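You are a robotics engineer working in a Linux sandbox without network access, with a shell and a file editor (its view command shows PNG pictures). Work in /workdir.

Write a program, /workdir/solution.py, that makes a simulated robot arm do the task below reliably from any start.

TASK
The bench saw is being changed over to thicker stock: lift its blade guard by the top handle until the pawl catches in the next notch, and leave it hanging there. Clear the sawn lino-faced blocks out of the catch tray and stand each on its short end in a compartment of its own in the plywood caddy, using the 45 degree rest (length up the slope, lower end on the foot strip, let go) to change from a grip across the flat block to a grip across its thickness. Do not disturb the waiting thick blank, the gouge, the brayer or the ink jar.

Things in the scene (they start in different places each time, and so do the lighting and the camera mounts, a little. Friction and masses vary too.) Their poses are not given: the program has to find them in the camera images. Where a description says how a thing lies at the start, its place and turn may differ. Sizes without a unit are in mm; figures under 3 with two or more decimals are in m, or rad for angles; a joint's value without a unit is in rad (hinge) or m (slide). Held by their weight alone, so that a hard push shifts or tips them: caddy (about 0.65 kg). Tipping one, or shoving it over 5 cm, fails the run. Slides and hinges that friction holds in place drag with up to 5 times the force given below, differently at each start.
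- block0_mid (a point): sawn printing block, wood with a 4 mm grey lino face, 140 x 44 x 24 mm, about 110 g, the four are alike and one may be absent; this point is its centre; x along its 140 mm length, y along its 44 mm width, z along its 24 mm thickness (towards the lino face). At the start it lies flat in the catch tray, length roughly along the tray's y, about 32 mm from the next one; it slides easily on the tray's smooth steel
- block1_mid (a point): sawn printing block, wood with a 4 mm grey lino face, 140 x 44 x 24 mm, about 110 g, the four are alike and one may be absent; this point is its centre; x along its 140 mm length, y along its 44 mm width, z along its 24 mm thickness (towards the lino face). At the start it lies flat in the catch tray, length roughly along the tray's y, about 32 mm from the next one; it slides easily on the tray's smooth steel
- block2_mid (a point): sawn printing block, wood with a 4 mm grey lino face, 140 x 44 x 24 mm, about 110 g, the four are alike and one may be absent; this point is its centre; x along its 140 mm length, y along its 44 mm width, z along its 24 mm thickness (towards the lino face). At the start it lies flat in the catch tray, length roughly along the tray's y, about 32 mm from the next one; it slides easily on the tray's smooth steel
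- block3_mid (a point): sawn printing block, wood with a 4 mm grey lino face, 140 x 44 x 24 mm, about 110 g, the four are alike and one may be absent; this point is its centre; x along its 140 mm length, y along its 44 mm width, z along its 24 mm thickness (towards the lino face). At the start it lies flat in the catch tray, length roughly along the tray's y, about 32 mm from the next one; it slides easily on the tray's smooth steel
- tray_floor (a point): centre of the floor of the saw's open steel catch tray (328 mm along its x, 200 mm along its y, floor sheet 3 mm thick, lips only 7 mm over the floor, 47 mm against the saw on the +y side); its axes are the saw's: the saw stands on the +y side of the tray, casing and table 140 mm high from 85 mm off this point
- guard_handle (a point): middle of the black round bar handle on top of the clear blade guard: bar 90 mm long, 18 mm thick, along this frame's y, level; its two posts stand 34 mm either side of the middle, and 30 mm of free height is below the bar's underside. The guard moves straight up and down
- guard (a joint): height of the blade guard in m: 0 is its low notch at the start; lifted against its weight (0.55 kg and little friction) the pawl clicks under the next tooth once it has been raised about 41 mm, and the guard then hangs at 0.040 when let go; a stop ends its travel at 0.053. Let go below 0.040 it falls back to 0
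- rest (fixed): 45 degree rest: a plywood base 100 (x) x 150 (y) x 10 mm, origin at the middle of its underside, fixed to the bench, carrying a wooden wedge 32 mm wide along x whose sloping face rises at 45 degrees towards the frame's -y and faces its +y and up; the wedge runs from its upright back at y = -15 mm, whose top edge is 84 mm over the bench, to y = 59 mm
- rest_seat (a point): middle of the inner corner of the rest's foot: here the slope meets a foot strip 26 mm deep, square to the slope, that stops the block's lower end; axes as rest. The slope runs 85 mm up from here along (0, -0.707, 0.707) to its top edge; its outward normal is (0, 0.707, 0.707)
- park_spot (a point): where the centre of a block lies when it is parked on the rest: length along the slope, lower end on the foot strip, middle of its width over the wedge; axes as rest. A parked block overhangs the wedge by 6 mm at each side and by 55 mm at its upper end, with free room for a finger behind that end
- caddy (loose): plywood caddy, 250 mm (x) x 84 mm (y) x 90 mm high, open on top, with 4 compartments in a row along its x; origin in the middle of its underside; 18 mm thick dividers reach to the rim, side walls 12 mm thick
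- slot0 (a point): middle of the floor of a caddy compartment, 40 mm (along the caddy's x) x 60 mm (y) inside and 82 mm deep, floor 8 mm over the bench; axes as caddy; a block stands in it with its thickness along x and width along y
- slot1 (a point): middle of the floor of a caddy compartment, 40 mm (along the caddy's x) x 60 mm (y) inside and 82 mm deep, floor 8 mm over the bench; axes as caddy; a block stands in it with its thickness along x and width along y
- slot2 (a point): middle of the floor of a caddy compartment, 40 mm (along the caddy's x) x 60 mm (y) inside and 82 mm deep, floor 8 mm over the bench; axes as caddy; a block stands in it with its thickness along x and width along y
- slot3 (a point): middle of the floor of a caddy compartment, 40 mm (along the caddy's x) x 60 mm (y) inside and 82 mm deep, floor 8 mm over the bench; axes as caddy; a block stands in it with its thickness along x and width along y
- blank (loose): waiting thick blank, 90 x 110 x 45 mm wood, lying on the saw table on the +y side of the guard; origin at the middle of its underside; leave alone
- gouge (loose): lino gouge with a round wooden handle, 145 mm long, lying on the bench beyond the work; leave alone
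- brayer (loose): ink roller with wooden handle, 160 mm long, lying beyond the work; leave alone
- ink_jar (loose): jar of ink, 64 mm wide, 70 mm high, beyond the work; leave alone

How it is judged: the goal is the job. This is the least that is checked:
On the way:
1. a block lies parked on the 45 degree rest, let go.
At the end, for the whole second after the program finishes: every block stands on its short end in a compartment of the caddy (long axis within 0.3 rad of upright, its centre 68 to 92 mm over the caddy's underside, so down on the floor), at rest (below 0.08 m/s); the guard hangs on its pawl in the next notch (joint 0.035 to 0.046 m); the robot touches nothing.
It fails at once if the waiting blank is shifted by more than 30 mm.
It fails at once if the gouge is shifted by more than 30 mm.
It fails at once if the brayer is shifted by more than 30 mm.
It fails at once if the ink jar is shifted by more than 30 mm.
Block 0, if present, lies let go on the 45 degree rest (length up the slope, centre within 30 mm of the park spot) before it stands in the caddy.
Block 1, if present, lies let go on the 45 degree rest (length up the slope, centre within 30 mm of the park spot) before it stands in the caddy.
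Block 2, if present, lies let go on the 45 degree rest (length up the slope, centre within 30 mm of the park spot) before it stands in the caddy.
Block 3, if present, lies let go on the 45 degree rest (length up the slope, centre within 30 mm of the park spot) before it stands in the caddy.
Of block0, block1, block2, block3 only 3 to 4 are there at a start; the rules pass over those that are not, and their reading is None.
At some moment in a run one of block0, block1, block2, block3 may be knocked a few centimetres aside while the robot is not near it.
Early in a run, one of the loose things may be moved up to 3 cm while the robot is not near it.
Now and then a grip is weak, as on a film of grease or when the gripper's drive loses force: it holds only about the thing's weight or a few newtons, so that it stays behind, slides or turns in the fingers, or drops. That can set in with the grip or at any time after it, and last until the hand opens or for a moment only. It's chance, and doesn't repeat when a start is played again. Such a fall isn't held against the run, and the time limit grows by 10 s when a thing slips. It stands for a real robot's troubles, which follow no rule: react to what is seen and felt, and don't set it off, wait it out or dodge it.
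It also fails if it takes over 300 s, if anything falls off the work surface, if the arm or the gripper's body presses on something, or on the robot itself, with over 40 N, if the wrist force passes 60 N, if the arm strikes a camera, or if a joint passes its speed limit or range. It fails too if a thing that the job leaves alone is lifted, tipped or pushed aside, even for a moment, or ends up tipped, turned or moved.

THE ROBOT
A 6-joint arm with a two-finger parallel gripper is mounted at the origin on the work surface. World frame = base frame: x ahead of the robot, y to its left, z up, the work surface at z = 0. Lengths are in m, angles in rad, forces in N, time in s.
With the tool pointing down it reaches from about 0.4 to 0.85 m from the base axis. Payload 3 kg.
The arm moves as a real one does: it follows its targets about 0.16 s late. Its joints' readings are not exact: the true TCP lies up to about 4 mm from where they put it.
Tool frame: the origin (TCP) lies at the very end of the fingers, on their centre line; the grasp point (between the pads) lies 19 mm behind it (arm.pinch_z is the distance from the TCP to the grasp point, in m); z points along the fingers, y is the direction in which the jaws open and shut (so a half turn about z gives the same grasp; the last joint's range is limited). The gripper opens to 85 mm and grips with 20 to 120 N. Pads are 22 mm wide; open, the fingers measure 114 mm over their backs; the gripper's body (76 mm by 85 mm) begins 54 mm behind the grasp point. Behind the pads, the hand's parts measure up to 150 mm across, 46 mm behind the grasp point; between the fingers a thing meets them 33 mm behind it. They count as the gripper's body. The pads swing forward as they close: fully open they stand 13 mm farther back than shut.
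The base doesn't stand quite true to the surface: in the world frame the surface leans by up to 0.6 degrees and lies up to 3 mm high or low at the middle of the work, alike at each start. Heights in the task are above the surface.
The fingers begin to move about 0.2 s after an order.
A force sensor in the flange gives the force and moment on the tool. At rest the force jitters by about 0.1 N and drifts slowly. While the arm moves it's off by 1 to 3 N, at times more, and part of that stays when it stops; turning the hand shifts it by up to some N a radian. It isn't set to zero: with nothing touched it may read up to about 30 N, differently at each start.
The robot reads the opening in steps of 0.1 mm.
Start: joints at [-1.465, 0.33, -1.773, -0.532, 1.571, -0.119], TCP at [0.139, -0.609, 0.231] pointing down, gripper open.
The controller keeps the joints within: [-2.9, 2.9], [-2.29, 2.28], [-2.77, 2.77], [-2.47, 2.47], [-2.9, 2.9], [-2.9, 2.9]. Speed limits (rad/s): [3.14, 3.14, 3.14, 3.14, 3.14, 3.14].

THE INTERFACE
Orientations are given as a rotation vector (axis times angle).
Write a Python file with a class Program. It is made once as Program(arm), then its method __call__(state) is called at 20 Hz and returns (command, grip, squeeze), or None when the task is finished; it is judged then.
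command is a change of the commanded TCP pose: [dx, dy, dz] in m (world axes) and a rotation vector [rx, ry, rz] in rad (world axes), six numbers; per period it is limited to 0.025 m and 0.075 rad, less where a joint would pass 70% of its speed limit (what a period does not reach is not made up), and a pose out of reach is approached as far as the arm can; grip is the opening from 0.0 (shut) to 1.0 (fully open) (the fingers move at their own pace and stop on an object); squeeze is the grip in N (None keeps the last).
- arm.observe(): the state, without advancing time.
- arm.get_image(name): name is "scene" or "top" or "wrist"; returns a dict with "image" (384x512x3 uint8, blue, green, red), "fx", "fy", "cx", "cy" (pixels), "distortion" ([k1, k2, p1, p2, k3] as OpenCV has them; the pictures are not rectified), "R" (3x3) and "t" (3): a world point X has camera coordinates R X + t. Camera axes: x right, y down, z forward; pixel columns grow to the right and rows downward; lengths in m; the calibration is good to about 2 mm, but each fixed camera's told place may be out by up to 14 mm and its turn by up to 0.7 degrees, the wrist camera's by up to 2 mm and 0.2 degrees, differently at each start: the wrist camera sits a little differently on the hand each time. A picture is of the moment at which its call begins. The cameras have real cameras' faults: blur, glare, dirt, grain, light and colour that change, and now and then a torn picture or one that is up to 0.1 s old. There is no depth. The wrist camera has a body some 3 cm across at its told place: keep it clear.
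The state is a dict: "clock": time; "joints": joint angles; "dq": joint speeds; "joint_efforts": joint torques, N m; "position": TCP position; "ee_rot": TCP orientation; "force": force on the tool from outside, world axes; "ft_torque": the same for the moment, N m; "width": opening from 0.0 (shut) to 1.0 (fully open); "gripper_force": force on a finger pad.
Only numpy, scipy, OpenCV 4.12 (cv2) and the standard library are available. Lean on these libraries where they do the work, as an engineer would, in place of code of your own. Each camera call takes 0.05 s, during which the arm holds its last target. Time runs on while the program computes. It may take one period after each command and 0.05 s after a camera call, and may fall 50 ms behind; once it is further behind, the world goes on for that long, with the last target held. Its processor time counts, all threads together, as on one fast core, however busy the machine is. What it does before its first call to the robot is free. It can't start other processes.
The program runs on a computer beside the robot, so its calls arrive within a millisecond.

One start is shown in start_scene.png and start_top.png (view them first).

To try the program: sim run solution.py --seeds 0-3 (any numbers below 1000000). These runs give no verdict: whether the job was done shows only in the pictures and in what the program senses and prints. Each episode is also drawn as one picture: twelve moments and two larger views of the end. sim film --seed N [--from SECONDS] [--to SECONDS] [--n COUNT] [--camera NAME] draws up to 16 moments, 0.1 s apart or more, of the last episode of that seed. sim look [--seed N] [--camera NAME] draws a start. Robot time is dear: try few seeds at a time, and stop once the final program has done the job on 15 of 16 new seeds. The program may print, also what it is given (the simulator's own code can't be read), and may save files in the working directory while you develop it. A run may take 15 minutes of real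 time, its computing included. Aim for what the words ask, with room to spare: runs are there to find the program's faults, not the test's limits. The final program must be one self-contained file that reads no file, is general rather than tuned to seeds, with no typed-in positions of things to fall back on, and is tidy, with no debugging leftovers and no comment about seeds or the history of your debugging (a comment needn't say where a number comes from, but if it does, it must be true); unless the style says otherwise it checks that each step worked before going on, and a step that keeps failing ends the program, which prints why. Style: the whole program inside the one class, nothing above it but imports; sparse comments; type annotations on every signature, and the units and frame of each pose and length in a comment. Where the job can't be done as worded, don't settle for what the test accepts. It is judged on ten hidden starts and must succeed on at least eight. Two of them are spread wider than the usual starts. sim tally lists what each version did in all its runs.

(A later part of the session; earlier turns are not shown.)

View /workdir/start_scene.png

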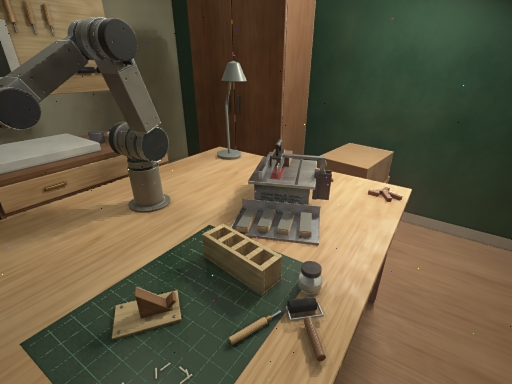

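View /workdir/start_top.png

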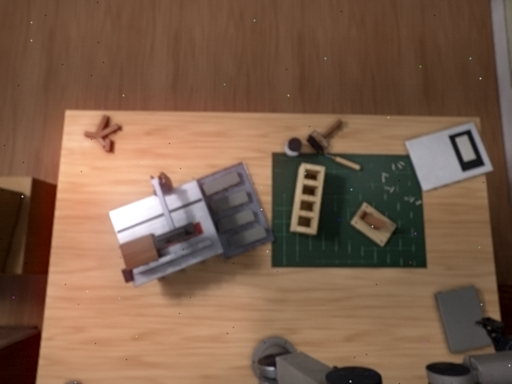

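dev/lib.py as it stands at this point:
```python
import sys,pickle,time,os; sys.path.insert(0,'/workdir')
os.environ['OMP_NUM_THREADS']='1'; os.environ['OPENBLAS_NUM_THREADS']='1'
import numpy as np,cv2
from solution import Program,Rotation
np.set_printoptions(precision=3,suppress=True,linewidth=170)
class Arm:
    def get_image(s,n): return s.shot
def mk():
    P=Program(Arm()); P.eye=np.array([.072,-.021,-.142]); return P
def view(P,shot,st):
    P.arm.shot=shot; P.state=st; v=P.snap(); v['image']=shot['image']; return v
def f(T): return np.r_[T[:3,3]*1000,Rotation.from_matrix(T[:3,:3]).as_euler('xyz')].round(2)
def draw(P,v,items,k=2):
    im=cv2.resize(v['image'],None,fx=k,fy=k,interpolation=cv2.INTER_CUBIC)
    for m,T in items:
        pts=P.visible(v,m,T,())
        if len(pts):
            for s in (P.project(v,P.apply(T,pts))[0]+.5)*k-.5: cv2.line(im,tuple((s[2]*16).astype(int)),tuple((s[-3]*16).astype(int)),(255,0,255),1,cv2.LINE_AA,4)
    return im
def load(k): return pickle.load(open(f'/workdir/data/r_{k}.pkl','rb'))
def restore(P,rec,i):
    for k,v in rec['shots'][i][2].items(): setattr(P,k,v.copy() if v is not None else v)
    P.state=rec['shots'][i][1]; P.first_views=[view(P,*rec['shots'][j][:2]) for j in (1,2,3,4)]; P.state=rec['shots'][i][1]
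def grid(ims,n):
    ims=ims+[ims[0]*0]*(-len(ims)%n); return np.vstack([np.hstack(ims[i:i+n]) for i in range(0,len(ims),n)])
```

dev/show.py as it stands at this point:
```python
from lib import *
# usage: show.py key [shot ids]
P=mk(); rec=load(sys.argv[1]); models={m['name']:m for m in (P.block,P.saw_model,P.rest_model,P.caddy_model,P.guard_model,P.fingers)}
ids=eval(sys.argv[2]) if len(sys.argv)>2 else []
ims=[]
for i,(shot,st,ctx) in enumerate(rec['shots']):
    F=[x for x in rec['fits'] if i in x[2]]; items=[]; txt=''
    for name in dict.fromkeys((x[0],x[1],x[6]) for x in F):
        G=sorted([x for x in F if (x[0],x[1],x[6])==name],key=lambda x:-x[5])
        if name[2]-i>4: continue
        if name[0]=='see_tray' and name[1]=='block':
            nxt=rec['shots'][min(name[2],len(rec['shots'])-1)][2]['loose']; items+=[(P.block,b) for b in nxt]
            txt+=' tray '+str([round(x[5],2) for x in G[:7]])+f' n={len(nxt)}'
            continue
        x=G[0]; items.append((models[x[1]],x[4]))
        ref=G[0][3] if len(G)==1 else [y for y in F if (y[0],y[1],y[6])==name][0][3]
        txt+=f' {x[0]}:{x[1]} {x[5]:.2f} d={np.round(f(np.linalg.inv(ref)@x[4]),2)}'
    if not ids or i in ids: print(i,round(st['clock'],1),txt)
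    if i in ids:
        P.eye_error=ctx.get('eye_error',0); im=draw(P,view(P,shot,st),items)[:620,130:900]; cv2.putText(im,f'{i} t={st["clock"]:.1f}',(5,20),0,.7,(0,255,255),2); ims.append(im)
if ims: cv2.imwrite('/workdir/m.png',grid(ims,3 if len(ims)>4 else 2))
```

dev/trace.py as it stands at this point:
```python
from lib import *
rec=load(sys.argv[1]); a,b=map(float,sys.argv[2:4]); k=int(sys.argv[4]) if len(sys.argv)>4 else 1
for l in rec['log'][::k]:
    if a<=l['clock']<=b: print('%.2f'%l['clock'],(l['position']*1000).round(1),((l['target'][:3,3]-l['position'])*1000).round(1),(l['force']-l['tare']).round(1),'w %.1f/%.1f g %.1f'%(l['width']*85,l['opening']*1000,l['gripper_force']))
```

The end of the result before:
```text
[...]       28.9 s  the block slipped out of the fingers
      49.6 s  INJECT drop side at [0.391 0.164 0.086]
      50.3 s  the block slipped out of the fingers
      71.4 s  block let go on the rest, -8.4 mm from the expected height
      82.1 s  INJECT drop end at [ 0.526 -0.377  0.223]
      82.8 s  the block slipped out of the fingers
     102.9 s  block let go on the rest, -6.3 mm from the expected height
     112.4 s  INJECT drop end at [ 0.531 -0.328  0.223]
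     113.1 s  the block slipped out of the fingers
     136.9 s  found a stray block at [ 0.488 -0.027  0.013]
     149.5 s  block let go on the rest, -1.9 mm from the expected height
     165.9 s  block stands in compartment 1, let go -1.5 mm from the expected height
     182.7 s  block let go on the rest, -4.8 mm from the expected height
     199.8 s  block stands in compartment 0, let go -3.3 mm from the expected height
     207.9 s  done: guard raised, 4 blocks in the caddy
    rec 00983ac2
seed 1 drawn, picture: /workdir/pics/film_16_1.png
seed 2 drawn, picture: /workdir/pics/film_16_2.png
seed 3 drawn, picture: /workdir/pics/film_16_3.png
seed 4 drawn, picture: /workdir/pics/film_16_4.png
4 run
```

```bash
cd /workdir; python3 - <<'E'
import cv2,numpy as np
ims=[cv2.imread(f'pics/film_16_{i}.png')[675:] for i in (1,2,3,4)]
cv2.imwrite('m2.png',np.vstack(ims))
E
cat > dev/slots.py <<'E'
from lib import *
for k in sys.argv[1:]:
    rec=load(k); F=[x for x in rec['fits'] if x[0]=='see_stowed']; print(k)
    for ids in dict.fromkeys(tuple(x[2]) for x in F):
        G=[x for x in F if tuple(x[2])==ids]; n=9
        print('  ',ids,round(rec['shots'][ids[0]][1]['clock']),[round(max(y[5] for y in G[i:i+n]),2) for i in range(0,len(G),n)])
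E
python3 dev/slots.py 00110be1 00051a68 003bf2e8 00983ac2; python3 dev/show.py 00110be1 | cut -c1-220
```

View /workdir/m2.png

```text
00110be1
   (14, 15) 39 [0.31, 0.38, 0.43, 0.43]
   (32,) 113 [0.64]
   (39,) 147 [0.59]
   (42, 43) 154 [0.52, 0.64, 0.45, 0.42]
   (54,) 198 [0.66]
   (57, 58) 205 [0.5, 0.5, 0.4, 0.62]
   (69,) 250 [0.61]
   (72, 73) 258 [0.5, 0.56, 0.6, 0.63]
00051a68
   (9, 10) 24 [0.32, 0.42, 0.45, 0.35]
   (28, 29) 74 [0.29, 0.32, 0.43, 0.36]
   (38, 39) 100 [0.3, 0.41, 0.45, 0.36]
   (48, 49) 125 [0.3, 0.41, 0.45, 0.36]
   (58, 59) 152 [0.3, 0.39, 0.43, 0.35]
   (70, 71) 183 [0.29, 0.41, 0.44, 0.35]
   (82, 83) 207 [0.29, 0.4, 0.46, 0.35]
   (94, 95) 230 [0.29, 0.4, 0.45, 0.36]
003bf2e8
   (14, 15) 40 [0.32, 0.45, 0.42, 0.41]
   (26, 27) 76 [0.34, 0.45, 0.43, 0.35]
   (41, 42) 124 [0.31, 0.44, 0.41, 0.38]
   (56, 57) 173 [0.32, 0.43, 0.42, 0.38]
   (68,) 217 [0.62]
   (71, 72) 224 [0.32, 0.41, 0.42, 0.65]
   (83,) 267 [0.67]
00983ac2
   (14, 15) 41 [0.42, 0.41, 0.44, 0.42]
   (36, 37) 124 [0.4, 0.41, 0.46, 0.61]
   (48,) 166 [0.53]
   (55,) 200 [0.53]
   (58, 59) 207 [0.55, 0.62, 0.48, 0.59]
0 0.0  calibrate:fingers 0.78 d=[-0.64 -1.7  -0.54  0.    0.   -0.  ]
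1 2.0  find:saw 0.62 d=[-2.2  -0.07 -1.05 -0.    0.   -0.02] find:rest 0.63 d=[ 0.52 -2.    5.67  0.   -0.   -0.03] find:caddy 0.60 d=[ 2.47  1.43  3.7  -0.   -0.    0.01]
2 3.5  find:saw 0.62 d=[-2.2  -0.07 -1.05 -0.    0.   -0.02] find:rest 0.63 d=[ 0.52 -2.    5.67  0.   -0.   -0.03] find:caddy 0.60 d=[ 2.47  1.43  3.7  -0.   -0.    0.01]
3 5.0  find:saw 0.62 d=[-2.2  -0.07 -1.05 -0.    0.   -0.02] find:rest 0.63 d=[ 0.52 -2.    5.67  0.   -0.   -0.03] find:caddy 0.60 d=[ 2.47  1.43  3.7  -0.   -0.    0.01]
4 6.5  find:saw 0.62 d=[-2.2  -0.07 -1.05 -0.    0.   -0.02] find:rest 0.63 d=[ 0.52 -2.    5.67  0.   -0.   -0.03] find:caddy 0.60 d=[ 2.47  1.43  3.7  -0.   -0.    0.01]
5 10.6  see_guard:guard 0.65 d=[ 4.13  0.97  0.05  0.    0.   -0.  ]
6 17.4  see_guard:guard 0.63 d=[ 3.46  1.69 40.44 -0.    0.    0.01]
7 19.0  see_tray:saw 0.55 d=[ 4.9  -0.06 -0.09 -0.    0.    0.  ] tray [0.71, 0.69, 0.68, 0.62, 0.59, 0.56, 0.55] n=4
8 20.5  see_tray:saw 0.55 d=[ 4.9  -0.06 -0.09 -0.    0.    0.  ] tray [0.71, 0.69, 0.68, 0.62, 0.59, 0.56, 0.55] n=4
9 22.1  see_block:block 0.61 d=[-0.05 -0.79  1.3  -0.   -0.   -0.  ]
10 31.1  check_rest:block 0.31 d=[-3.21  1.07  0.19  0.01  0.03 -0.02]
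11 32.4  check_rest:block 0.31 d=[-3.21  1.07  0.19  0.01  0.03 -0.02]
12 34.4  see_tray:saw 0.54 d=[ 0.06  0.33 -0.06 -0.   -0.    0.  ] tray [0.71, 0.69, 0.62, 0.6, 0.56, 0.54, 0.53] n=3
13 35.9  see_tray:saw 0.54 d=[ 0.06  0.33 -0.06 -0.   -0.    0.  ] tray [0.71, 0.69, 0.62, 0.6, 0.56, 0.54, 0.53] n=3
14 38.9  find:caddy 0.70 d=[-0.49 -1.79 -2.12 -0.   -0.   -0.02] see_stowed:block 0.43 d=[  -0.79   -8.79 -123.4    -0.     -0.02    0.  ]
15 40.1  find:caddy 0.70 d=[-0.49 -1.79 -2.12 -0.   -0.   -0.02] see_stowed:block 0.43 d=[  -0.79   -8.79 -123.4    -0.     -0.02    0.  ]
16 43.0  see_block:block 0.66 d=[ 0.52 -0.51  0.84 -0.    0.    0.01]
17 54.1  check_rest:block 0.52 d=[ 0.66 -1.04 -0.04  0.04 -0.   -0.01]
18 55.4  check_rest:block 0.52 d=[ 0.66 -1.04 -0.04  0.04 -0.   -0.01]
19 57.1  see_block:block 0.70 d=[-3.53 -1.46 -3.81 -0.02  0.01 -0.01]
20 64.9  check_rest:block 0.57 d=[-1.81 -6.11 -2.67 -0.    0.1  -0.01]
21 66.3  check_rest:block 0.57 d=[-1.81 -6.11 -2.67 -0.    0.1  -0.01]
22 68.0  see_block:block 0.72 d=[-1.4   0.84  1.03  0.    0.06 -0.01]
23 74.3  see_held:block 0.67 d=[-1.02 -0.1  -0.1  -0.    0.    0.01] find:caddy 0.66 d=[-1.94  0.93 -0.25 -0.   -0.   -0.02]
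24 78.8  check_rest:block 0.32 d=[-3.2   1.46  0.17  0.01  0.03 -0.03]
25 80.1  check_rest:block 0.32 d=[-3.2   1.46  0.17  0.01  0.03 -0.03]
26 82.1  see_tray:saw 0.53 d=[ 4.19 -0.39 -0.   -0.   -0.   -0.  ] tray [0.71, 0.64, 0.54, 0.53, 0.35, 0.33, 0.32] n=2
27 83.6  see_tray:saw 0.53 d=[ 4.19 -0.39 -0.   -0.   -0.   -0.  ] tray [0.71, 0.64, 0.54, 0.53, 0.35, 0.33, 0.32] n=2
28 85.2  see_block:block 0.61 d=[-1.35 -0.08  0.77 -0.    0.   -0.  ]
29 92.0  see_held:block 0.63 d=[-45.85  -0.38   0.09   0.    -0.    -0.  ]
30 99.9  see_block:block 0.70 d=[ 3.27  3.03 -4.02  0.   -0.   -0.02]
31 106.2  see_held:block 0.69 d=[ 5.07  0.72 -0.82  0.   -0.   -0.01] find:caddy 0.69 d=[ 0.86  1.2  -0.05 -0.   -0.   -0.02]
32 113.4  see_stowed:block 0.64 d=[ 0.01 -0.47 -0.67 -0.01 -0.   -0.  ]
33 115.9  see_tray:saw 0.53 d=[ 0.05  0.06  0.02 -0.   -0.   -0.  ] tray [0.67, 0.48, 0.36, 0.36, 0.35, 0.35, 0.32] n=1
34 117.4  see_tray:saw 0.53 d=[ 0.05  0.06  0.02 -0.   -0.   -0.  ] tray [0.67, 0.48, 0.36, 0.36, 0.35, 0.35, 0.32] n=1
35 118.9  see_block:block 0.63 d=[-0.47 -0.4   0.08 -0.    0.   -0.  ]
36 125.8  see_held:block 0.70 d=[-45.88   0.83  -2.02  -0.    -0.01  -0.  ]
37 133.6  see_block:block 0.72 d=[ 3.57  0.72 -4.06  0.   -0.   -0.01]
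38 139.9  see_held:block 0.65 d=[ 8.57  1.36 -0.86  0.   -0.    0.01] find:caddy 0.69 d=[ 0.59  1.74  0.54 -0.   -0.   -0.02]
39 146.7  see_stowed:block 0.59 d=[-0.44 -0.69 -0.67 -0.   -0.01  0.01]
40 149.2  see_tray:saw 0.53 d=[-5.94  0.11 -0.    0.   -0.   -0.  ] tray [0.36, 0.34, 0.34, 0.32, 0.32, 0.32, 0.31] n=0
41 150.6  see_tray:saw 0.53 d=[-5.94  0.11 -0.    0.   -0.   -0.  ] tray [0.36, 0.34, 0.34, 0.32, 0.32, 0.32, 0.31] n=0
42 153.7  find:caddy 0.71 d=[-0.06  0.18 -0.38  0.   -0.   -0.02] see_stowed:block 0.64 d=[ -0.18  -1.32 -59.7   -0.01   0.     0.01]
43 154.9  find:caddy 0.71 d=[-0.06  0.18 -0.38  0.   -0.   -0.02] see_stowed:block 0.64 d=[ -0.18  -1.32 -59.7   -0.01   0.     0.01]
44 157.0  find_stray:block 0.60 d=[-444.99  456.13    0.52    1.53    0.03   -0.68]
45 158.5  find_stray:block 0.60 d=[-444.99  456.13    0.52    1.53    0.03   -0.68]
46 159.9  find_stray:block 0.60 d=[-444.99  456.13    0.52    1.53    0.03   -0.68]
47 161.4  find_stray:block 0.60 d=[-444.99  456.13    0.52    1.53    0.03   -0.68]
48 164.6  find_stray:block 0.67 d=[-6.25 -1.02  4.31  0.09  0.02 -0.  ]
49 166.0  find_stray:block 0.67 d=[-6.25 -1.02  4.31  0.09  0.02 -0.  ]
50 168.3  see_block:block 0.61 d=[ 0.24 -1.25 -1.11 -0.   -0.    0.01]
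51 175.7  see_held:block 0.68 d=[-45.12   0.64  -1.6   -0.    -0.02  -0.  ]
52 183.4  see_block:block 0.72 d=[ 2.96  0.96 -3.93  0.   -0.   -0.01]
53 189.6  see_held:block 0.68 d=[ 1.79  0.09 -0.39  0.   -0.   -0.01] find:caddy 0.63 d=[-1.82 -0.78  0.37 -0.   -0.    0.02]
54 197.8  see_stowed:block 0.66 d=[-0.09 -0.73 -0.81 -0.01 -0.    0.  ]
55 200.4  see_tray:saw 0.57 d=[ 0.47 -0.17 -0.1   0.    0.   -0.  ] tray [0.36, 0.33, 0.32, 0.32, 0.32, 0.3, 0.3] n=0
56 201.8  see_tray:saw 0.57 d=[ 0.47 -0.17 -0.1   0.    0.   -0.  ] tray [0.36, 0.33, 0.32, 0.32, 0.32, 0.3, 0.3] n=0
57 204.8  find:caddy 0.69 d=[ 0.14 -1.42 -0.57  0.   -0.    0.02] see_stowed:block 0.62 d=[   0.27    0.39 -176.09    0.     -0.     -0.01]
58 206.0  find:caddy 0.69 d=[ 0.14 -1.42 -0.57  0.   -0.    0.02] see_stowed:block 0.62 d=[   0.27    0.39 -176.09    0.     -0.     -0.01]
59 208.1  find_stray:block 0.64 d=[155.77  18.54 -20.04   0.17   0.03   1.4 ]
60 209.6  find_stray:block 0.64 d=[155.77  18.54 -20.04   0.17   0.03   1.4 ]
61 211.1  find_stray:block 0.64 d=[155.77  18.54 -20.04   0.17   0.03   1.4 ]
62 212.5  find_stray:block 0.64 d=[155.77  18.54 -20.04   0.17   0.03   1.4 ]
63 217.8  find_stray:block 0.65 d=[ 1.73  1.53 -2.54 -0.03  0.02 -0.01]
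64 219.2  find_stray:block 0.65 d=[ 1.73  1.53 -2.54 -0.03  0.02 -0.01]
65 221.1  see_block:block 0.72 d=[-0.41 -0.3   2.77  0.   -0.   -0.  ]
66 229.8  see_held:block 0.57 d=[-45.26  -1.05  -0.28   0.    -0.     0.01]
67 237.0  see_block:block 0.68 d=[-1.68 -5.82 -0.4   0.01 -0.01 -0.  ]
68 243.2  see_held:block 0.64 d=[-0.87  0.1   0.    0.    0.   -0.  ] find:caddy 0.68 d=[-1.23  0.02  0.58  0.   -0.    0.02]
69 250.2  see_stowed:block 0.61 d=[ 0.09 -0.22 -0.66  0.01  0.   -0.01]
70 253.8  see_tray:saw 0.57 d=[ 0.08  0.25 -0.05  0.   -0.    0.  ] tray [0.36, 0.35, 0.32, 0.31, 0.3, 0.3, 0.3] n=0
71 255.2  see_tray:saw 0.57 d=[ 0.08  0.25 -0.05  0.   -0.    0.  ] tray [0.36, 0.35, 0.32, 0.31, 0.3, 0.3, 0.3] n=0
72 258.3  find:caddy 0.66 d=[-0.61 -2.44 -0.46 -0.   -0.   -0.02] see_stowed:block 0.63 d=[   0.11    0.63 -176.72    0.01   -0.01   -0.01]
73 259.5  find:caddy 0.66 d=[-0.61 -2.44 -0.46 -0.   -0.   -0.02] see_stowed:block 0.63 d=[   0.11    0.63 -176.72    0.01   -0.01   -0.01]
```

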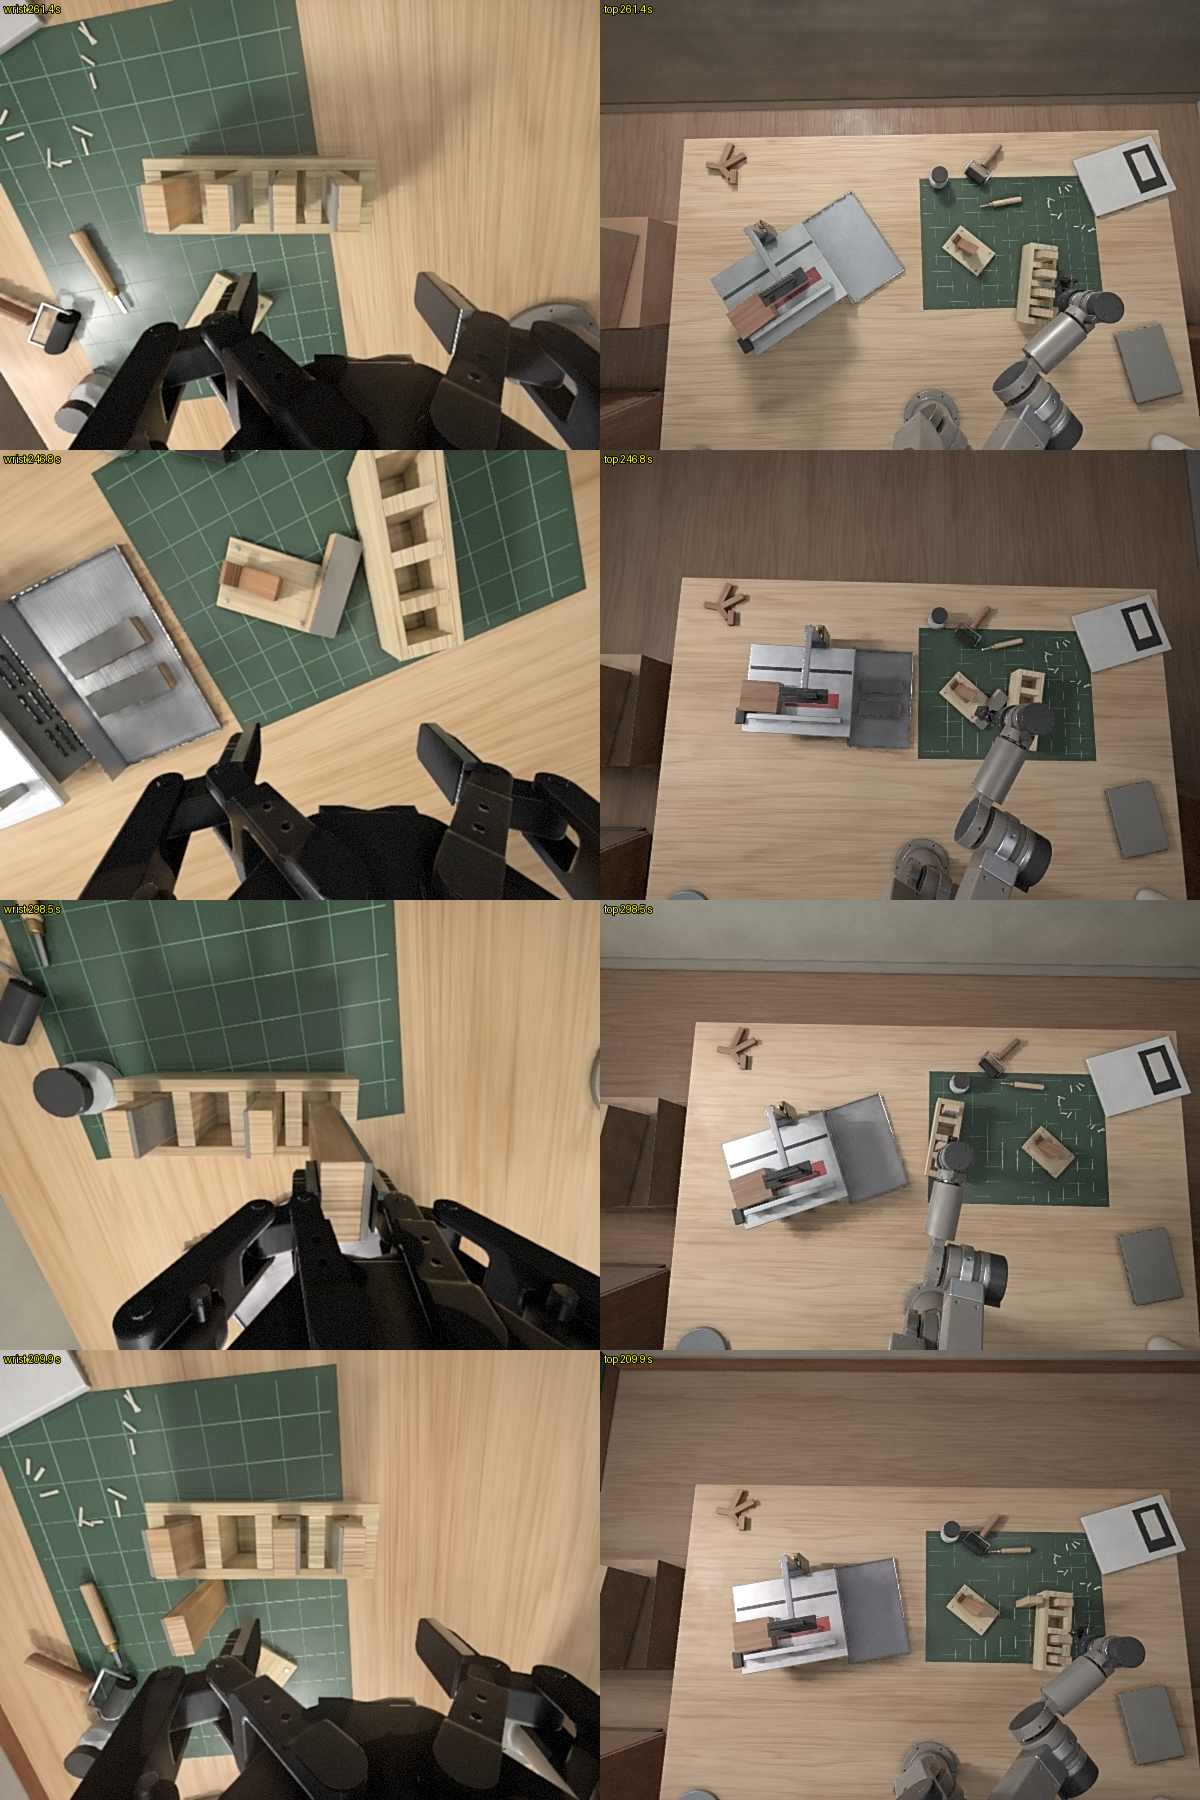

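```bash
cd /workdir; python3 dev/trace.py 003bf2e8 45.5 47.7 2; python3 dev/trace.py 00051a68 90 95.5 3; python3 dev/show.py 003bf2e8 "[12,13,14,16,17,19,32,33,34,47,48,79]"
cat > dev/t11.py <<'E'
from lib import *
P=mk()
for k in ['00439b18','00110be1','00051a68','003bf2e8','00983ac2']:
    rec=load(k); F=[x for x in rec['fits'] if x[0]=='see_stowed']; print(k)
    for ids in dict.fromkeys(tuple(x[2]) for x in F):
        G=[x for x in F if tuple(x[2])==ids]; n=9
        restore(P,rec,min(ids[-1]+1,len(rec['shots'])-1)); views=[view(P,*rec['shots'][i][:2]) for i in ids]
        P.caddy=P.fit(P.caddy_model,P.caddy,views,P.UPRIGHT,3)[0]
        out=[]
        for i in range(0,len(G),n):
            x=max(G[i:i+n],key=lambda y:y[5]); w=[]
            for v in views:
                a=P.visible(v,P.caddy_model,P.caddy,()); b=P.visible(v,P.caddy_model,P.caddy,[(x[4],P.HALF-.002)])
                h=a[~(a[:,None,3]==b[None,:,3]).all(2).any(1)]; h=h[h[:,3,2]>.05]
                if len(h): w+=list(P.match(v,P.apply(P.caddy,h),2)[1])
            out.append(f'{x[5]:.2f}/{np.mean(w):.2f}({len(w)})')
        print('  ',ids,out)
E
python3 dev/t11.py
```

View /workdir/m.png

```text
45.58 [406.4 184.7  18.9] [ 1.1  0.5 -3.5] [ 0.2 -0.1 -0.2] w 61.9/62.0 g 0.0
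45.67 [406.8 184.7  16.9] [ 0.7  0.4 -3.7] [-0.   0.  -0.1] w 61.9/62.0 g 0.0
45.77 [407.1 184.8  14.8] [ 0.4  0.3 -3.8] [ 0.2  0.  -0.2] w 61.9/62.0 g 0.0
45.88 [407.2 184.9  12.7] [ 0.3  0.2 -3.9] [0.5 0.  0.2] w 61.9/62.0 g 0.0
45.98 [407.3 184.9  10.6] [ 0.2  0.2 -3.9] [ 0.  -0.2 -0.4] w 61.9/62.0 g 0.0
46.08 [407.4 184.9   8.6] [ 0.1  0.2 -1.9] [-0.1  0.2 -0.5] w 61.9/62.0 g 0.0
46.17 [407.4 184.9   7.6] [ 0.1  0.2 -0.9] [-0.1  0.  -0.5] w 61.9/59.0 g 0.0
46.27 [407.4 184.9   7.3] [ 0.1  0.2 -0.6] [ 0.   0.  -0.4] w 61.9/53.0 g 0.0
46.38 [407.4 184.9   7.3] [ 0.1  0.2 -0.6] [ 0.1 -0.  -0.4] w 59.1/47.0 g 0.0
46.48 [407.4 184.9   7.3] [ 0.1  0.2 -0.6] [ 0.1 -0.2 -0.4] w 53.2/41.0 g 0.0
46.58 [407.4 184.9   7.3] [ 0.1  0.2 -0.6] [ 0.1  0.  -0.4] w 47.2/0.0 g 0.0
46.67 [407.5 185.    7.3] [-0.   0.1 -0.7] [ 0.1 -0.3  0.8] w 43.4/0.0 g 20.6
46.77 [407.6 185.    7.4] [-0.1  0.1 -0.7] [-0.1 -0.3  0.8] w 43.3/0.0 g 20.6
46.88 [407.5 185.    7.3] [-0.   0.1 -0.7] [ 0.2 -0.1 -1. ] w 43.4/0.0 g 16.8
46.98 [407.5 184.9   7.3] [-0.   0.2  4.7] [-0.  -0.5 -0.8] w 43.7/0.0 g 5.1
47.08 [408.2 185.1   9.5] [-0.7 -0.   7.8] [ 0.3 -0.2 -1.2] w 43.7/0.0 g 4.6
47.17 [409.2 185.4  14.5] [-1.7 -0.3  8.1] [ 0.6 -0.  -1.4] w 43.7/0.0 g 3.7
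47.27 [410.4 185.7  20.4] [-2.9 -0.6  2.2] [ 1.2  0.3 -0.4] w 43.7/0.0 g 3.4
47.38 [409.6 185.5  22.9] [-1.5 -1.7  5.3] [-3.8 -1.3  7.8] w 41.5/0.0 g 6.5
47.48 [409.1 185.3  26.7] [ 0.  -4.2 12.5] [-0.2  0.1 -1. ] w 28.8/0.0 g 0.1
47.58 [409.  185.1  34.2] [ 0.1 -4.   5. ] [ 0.2 -0.5 -0.9] w 12.8/0.0 g 0.0
47.67 [409.2 184.   38.5] [-0.1 -2.9  0.7] [-0.  -0.  -0.4] w 0.3/0.0 g 0.0
90.01 [ 491.2 -231.7   51.9] [-2.7  1.8 -6. ] [ 0.4 -0.7 -0.2] w 9.9/10.0 g 0.0
90.16 [ 489.8 -230.9   47.9] [-1.3  1.  -2. ] [ 1.1  0.  -0.4] w 9.9/10.0 g 0.0
90.31 [ 489.2 -230.5   47.1] [-0.7  0.6 -1.2] [ 0.2  0.  -0.2] w 9.9/10.0 g 0.0
90.46 [ 488.8 -230.3   46.6] [-0.3  0.4 -1.6] [ 0.4 -0.3  0.1] w 9.9/10.0 g 0.0
90.61 [ 488.7 -230.2   45.7] [-0.2  0.3 -1.6] [ 0.6 -0.3  0.8] w 9.9/10.0 g 0.0
90.76 [ 488.5 -230.1   44.7] [-0.   0.2 -1.5] [ 0.5 -0.7  0.6] w 9.9/10.0 g 0.0
90.91 [ 488.5 -230.1   43.8] [-0.   0.3 -1.5] [ 0.3 -0.5  0.7] w 9.9/10.0 g 0.0
91.06 [ 488.4 -230.2   42.9] [ 0.1  0.4 -1.5] [ 0.6 -0.3  0.5] w 9.9/10.0 g 0.0
91.21 [ 488.3 -230.3   42. ] [ 0.1  0.5 -1.5] [ 0.3 -0.5  0.5] w 9.9/10.0 g 0.0
91.36 [ 488.3 -230.3   41.1] [ 0.2  0.4 -1.5] [ 0.2 -0.7  0.6] w 9.9/10.0 g 0.0
91.51 [ 488.3 -230.3   40.2] [ 0.2  0.4 -1.5] [ 0.3 -0.7  0.2] w 9.9/10.0 g 0.0
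91.66 [ 488.3 -230.2   39.3] [ 0.2  0.4 -1.5] [ 0.1 -0.6  0.3] w 9.9/10.0 g 0.0
91.81 [ 488.2 -230.2   38.3] [ 0.3  0.3 -1.4] [ 0.6 -0.5  0.2] w 9.9/10.0 g 0.0
91.96 [ 488.2 -230.2   37.4] [ 0.3  0.4 -1.4] [ 0.2 -0.7  0.2] w 9.9/10.0 g 0.0
92.11 [ 488.1 -230.2   36.5] [ 0.4  0.4 -1.4] [ 0.1 -0.7 -0.3] w 9.9/10.0 g 0.0
92.26 [ 488.1 -230.1   35.6] [ 0.4  0.3 -1.4] [ 0.6 -0.7 -0.1] w 9.9/10.0 g 0.0
92.41 [ 488.  -230.1   34.6] [ 0.5  0.3 -1.3] [ 0.5 -0.6  0.4] w 9.9/10.0 g 0.0
92.56 [ 488.  -230.1   33.7] [ 0.5  0.2 -1.3] [ 0.6 -0.2  1.2] w 9.9/10.0 g 0.4
92.71 [ 488.2 -230.2   33.2] [ 0.3  0.4 -1.4] [-1.   2.2 10. ] w 9.9/12.0 g 4.4
92.86 [ 488.3 -230.4   32.9] [ 0.2  0.6 -1.1] [-6.5  1.8 16. ] w 10.9/15.0 g 8.0
93.01 [ 488.3 -230.7   33.1] [ 0.2  0.9 -1.3] [-15.5  -3.7  24.2] w 13.8/18.0 g 13.4
93.16 [ 488.1 -231.4   33.3] [ 0.4  1.5 -1.5] [-23.6  -3.1  35.2] w 16.8/21.0 g 19.3
93.31 [ 488.2 -232.    34.8] [ 0.3  2.2 13.9] [-1.6 -1.1  3.8] w 19.9/22.0 g 2.2
93.46 [ 487.7 -231.2   46. ] [ 0.8  1.3 19.6] [-0.4 -0.6 -0.6] w 22.0/22.0 g 0.0
93.61 [ 487.  -230.8   61.7] [ 1.5  0.9 20.7] [ 0.4 -1.   0.1] w 22.0/22.0 g 0.0
93.76 [ 485.1 -229.6   76.8] [ 3.4 -0.2 22.5] [ 1.  -0.9 -0.6] w 22.0/22.0 g 0.0
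93.91 [ 485.2 -229.7   93.5] [ 3.3 -0.1 22.7] [ 0.  -0.1 -0.2] w 22.0/22.0 g 0.0
94.06 [ 485.4 -229.8  109.6] [ 4.8  5.5 13.3] [ 0.9 -0.6  0.2] w 22.0/85.0 g 0.0
94.21 [ 487.7 -224.7  119.3] [ 9.7 27.6  9.1] [-1.  -1.8 -0.3] w 27.9/85.0 g 0.0
94.36 [ 498.1 -201.2  129.1] [ 7.8 49.1  7.9] [ 1.3 -1.3  0.5] w 50.0/85.0 g 0.0
94.51 [ 507.1 -157.9  138. ] [ 3.5 63.5  9.4] [ 1.3 -1.   0.2] w 71.6/85.0 g 0.0
94.66 [ 512.4 -101.6  148.3] [-4.6 70.9 10.1] [ 1.8 -1.7 -0.4] w 84.9/85.0 g 0.0
94.81 [510.7 -38.6 159.3] [-13.9  70.4   9.5] [-0.5 -1.  -1.2] w 85.1/85.0 g 0.0
94.96 [500.9  23.4 169.7] [-20.8  62.5   7.8] [ 0.1 -1.1  1.6] w 85.1/85.0 g 0.0
95.11 [485.2  77.6 178.5] [-22.8  48.9   5.4] [ 0.6 -1.5  1. ] w 85.1/85.0 g 0.0
95.26 [468.3 118.9 185.1] [-18.4  31.4   2.6] [-1.2 -1.7 -0.1] w 85.1/85.0 g 0.0
95.41 [456.1 143.1 189. ] [-9.  12.  -0.5] [ 0.3 -1.   0.2] w 85.1/85.0 g 0.0
12 37.1  see_tray:saw 0.55 d=[ 0.03  0.35 -0.01 -0.   -0.    0.  ] tray [0.66, 0.61, 0.55, 0.5, 0.49, 0.47, 0.35] n=2
13 38.5  see_tray:saw 0.55 d=[ 0.03  0.35 -0.01 -0.   -0.    0.  ] tray [0.66, 0.61, 0.55, 0.5, 0.49, 0.47, 0.35] n=2
14 40.4  find:caddy 0.69 d=[-0.83  0.88 -1.1  -0.   -0.    0.02] see_stowed:block 0.45 d=[ -0.55  -7.78 -50.73   0.02   0.02   0.01]
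16 43.4  see_block:block 0.57 d=[ 1.14  0.51 -0.08 -0.   -0.   -0.  ]
17 51.9  check_rest:block 0.36 d=[ 0.06  1.19  2.57  0.    0.02 -0.05]
19 56.1  see_tray:saw 0.54 d=[ 0.03  0.04 -0.01 -0.   -0.    0.  ] tray [0.67, 0.62, 0.5, 0.48, 0.48, 0.37, 0.35] n=2
32 87.9  find_stray:block 0.67 d=[ 4.12  0.11  3.43  0.15 -0.01  0.  ]
33 89.3  find_stray:block 0.67 d=[ 4.12  0.11  3.43  0.15 -0.01  0.  ]
34 91.6  see_block:block 0.57 d=[-0.96 -0.63 -0.4  -0.   -0.    0.  ]
47 137.0  find_stray:block 0.74 d=[-4.49  1.74 -3.71  0.12  0.1  -0.  ]
48 138.5  find_stray:block 0.74 d=[-4.49  1.74 -3.71  0.12  0.1  -0.  ]
79 240.6  see_block:block 0.75 d=[ 1.74 -0.27  1.85  0.   -0.   -0.  ]
00439b18
   (13,) ['0.55/0.60(1)']
   (20,) ['0.52/0.28(2)']
   (27,) ['0.50/0.73(1)']
   (30, 31) ['0.32/0.75(4)', '0.52/0.21(5)', '0.61/0.26(6)', '0.63/0.19(9)']
00110be1
   (14, 15) ['0.31/0.31(9)', '0.38/0.31(4)', '0.43/0.84(4)', '0.43/0.86(5)']
   (32,) ['0.64/0.45(2)']
   (39,) ['0.59/0.13(2)']
   (42, 43) ['0.52/0.26(8)', '0.64/0.19(5)', '0.45/0.85(4)', '0.42/0.84(4)']
   (54,) ['0.66/0.39(2)']
   (57, 58) ['0.50/0.28(8)', '0.50/0.23(6)', '0.40/0.80(4)', '0.62/0.30(9)']
   (69,) ['0.61/0.36(2)']
   (72, 73) ['0.50/0.25(8)', '0.56/0.20(5)', '0.60/0.13(5)', '0.63/0.37(8)']
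00051a68
   (9, 10) ['0.32/0.68(4)', '0.42/0.75(4)', '0.45/0.84(4)', '0.35/0.80(5)']
   (28, 29) ['0.29/0.64(4)', '0.32/0.78(6)', '0.43/0.84(4)', '0.36/0.82(5)']
   (38, 39) ['0.30/0.72(4)', '0.41/0.72(4)', '0.45/0.82(4)', '0.36/0.77(5)']
   (48, 49) ['0.30/0.71(4)', '0.41/0.73(4)', '0.45/0.84(4)', '0.36/0.78(5)']
   (58, 59) ['0.30/0.66(4)', '0.39/0.74(4)', '0.43/0.84(4)', '0.35/0.81(5)']
   (70, 71) ['0.29/0.68(4)', '0.41/0.74(4)', '0.44/0.84(4)', '0.35/0.80(5)']
   (82, 83) ['0.29/0.72(4)', '0.40/0.73(4)', '0.46/0.82(4)', '0.35/0.77(5)']
   (94, 95) ['0.29/0.72(4)', '0.40/0.72(4)', '0.45/0.82(4)', '0.36/0.77(5)']
003bf2e8
   (14, 15) ['0.32/0.79(4)', '0.45/0.86(4)', '0.42/0.81(4)', '0.41/0.83(5)']
   (26, 27) ['0.34/0.78(9)', '0.45/0.83(4)', '0.43/0.83(4)', '0.35/0.83(5)']
   (41, 42) ['0.31/0.76(9)', '0.44/0.84(4)', '0.41/0.83(4)', '0.38/0.83(5)']
   (56, 57) ['0.32/0.76(9)', '0.43/0.86(4)', '0.42/0.83(4)', '0.38/0.83(5)']
   (68,) ['0.62/0.34(2)']
   (71, 72) ['0.32/0.78(8)', '0.41/0.84(4)', '0.42/0.81(4)', '0.65/0.18(9)']
   (83,) ['0.67/0.18(2)']
00983ac2
   (14, 15) ['0.42/0.75(4)', '0.41/0.82(4)', '0.44/0.81(4)', '0.42/0.77(5)']
   (36, 37) ['0.40/0.75(4)', '0.41/0.79(4)', '0.46/0.80(4)', '0.61/0.35(9)']
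   (48,) ['0.53/0.44(2)']
   (55,) ['0.53/0.28(2)']
   (58, 59) ['0.55/0.26(8)', '0.62/0.24(5)', '0.48/0.80(4)', '0.59/0.32(9)']
```

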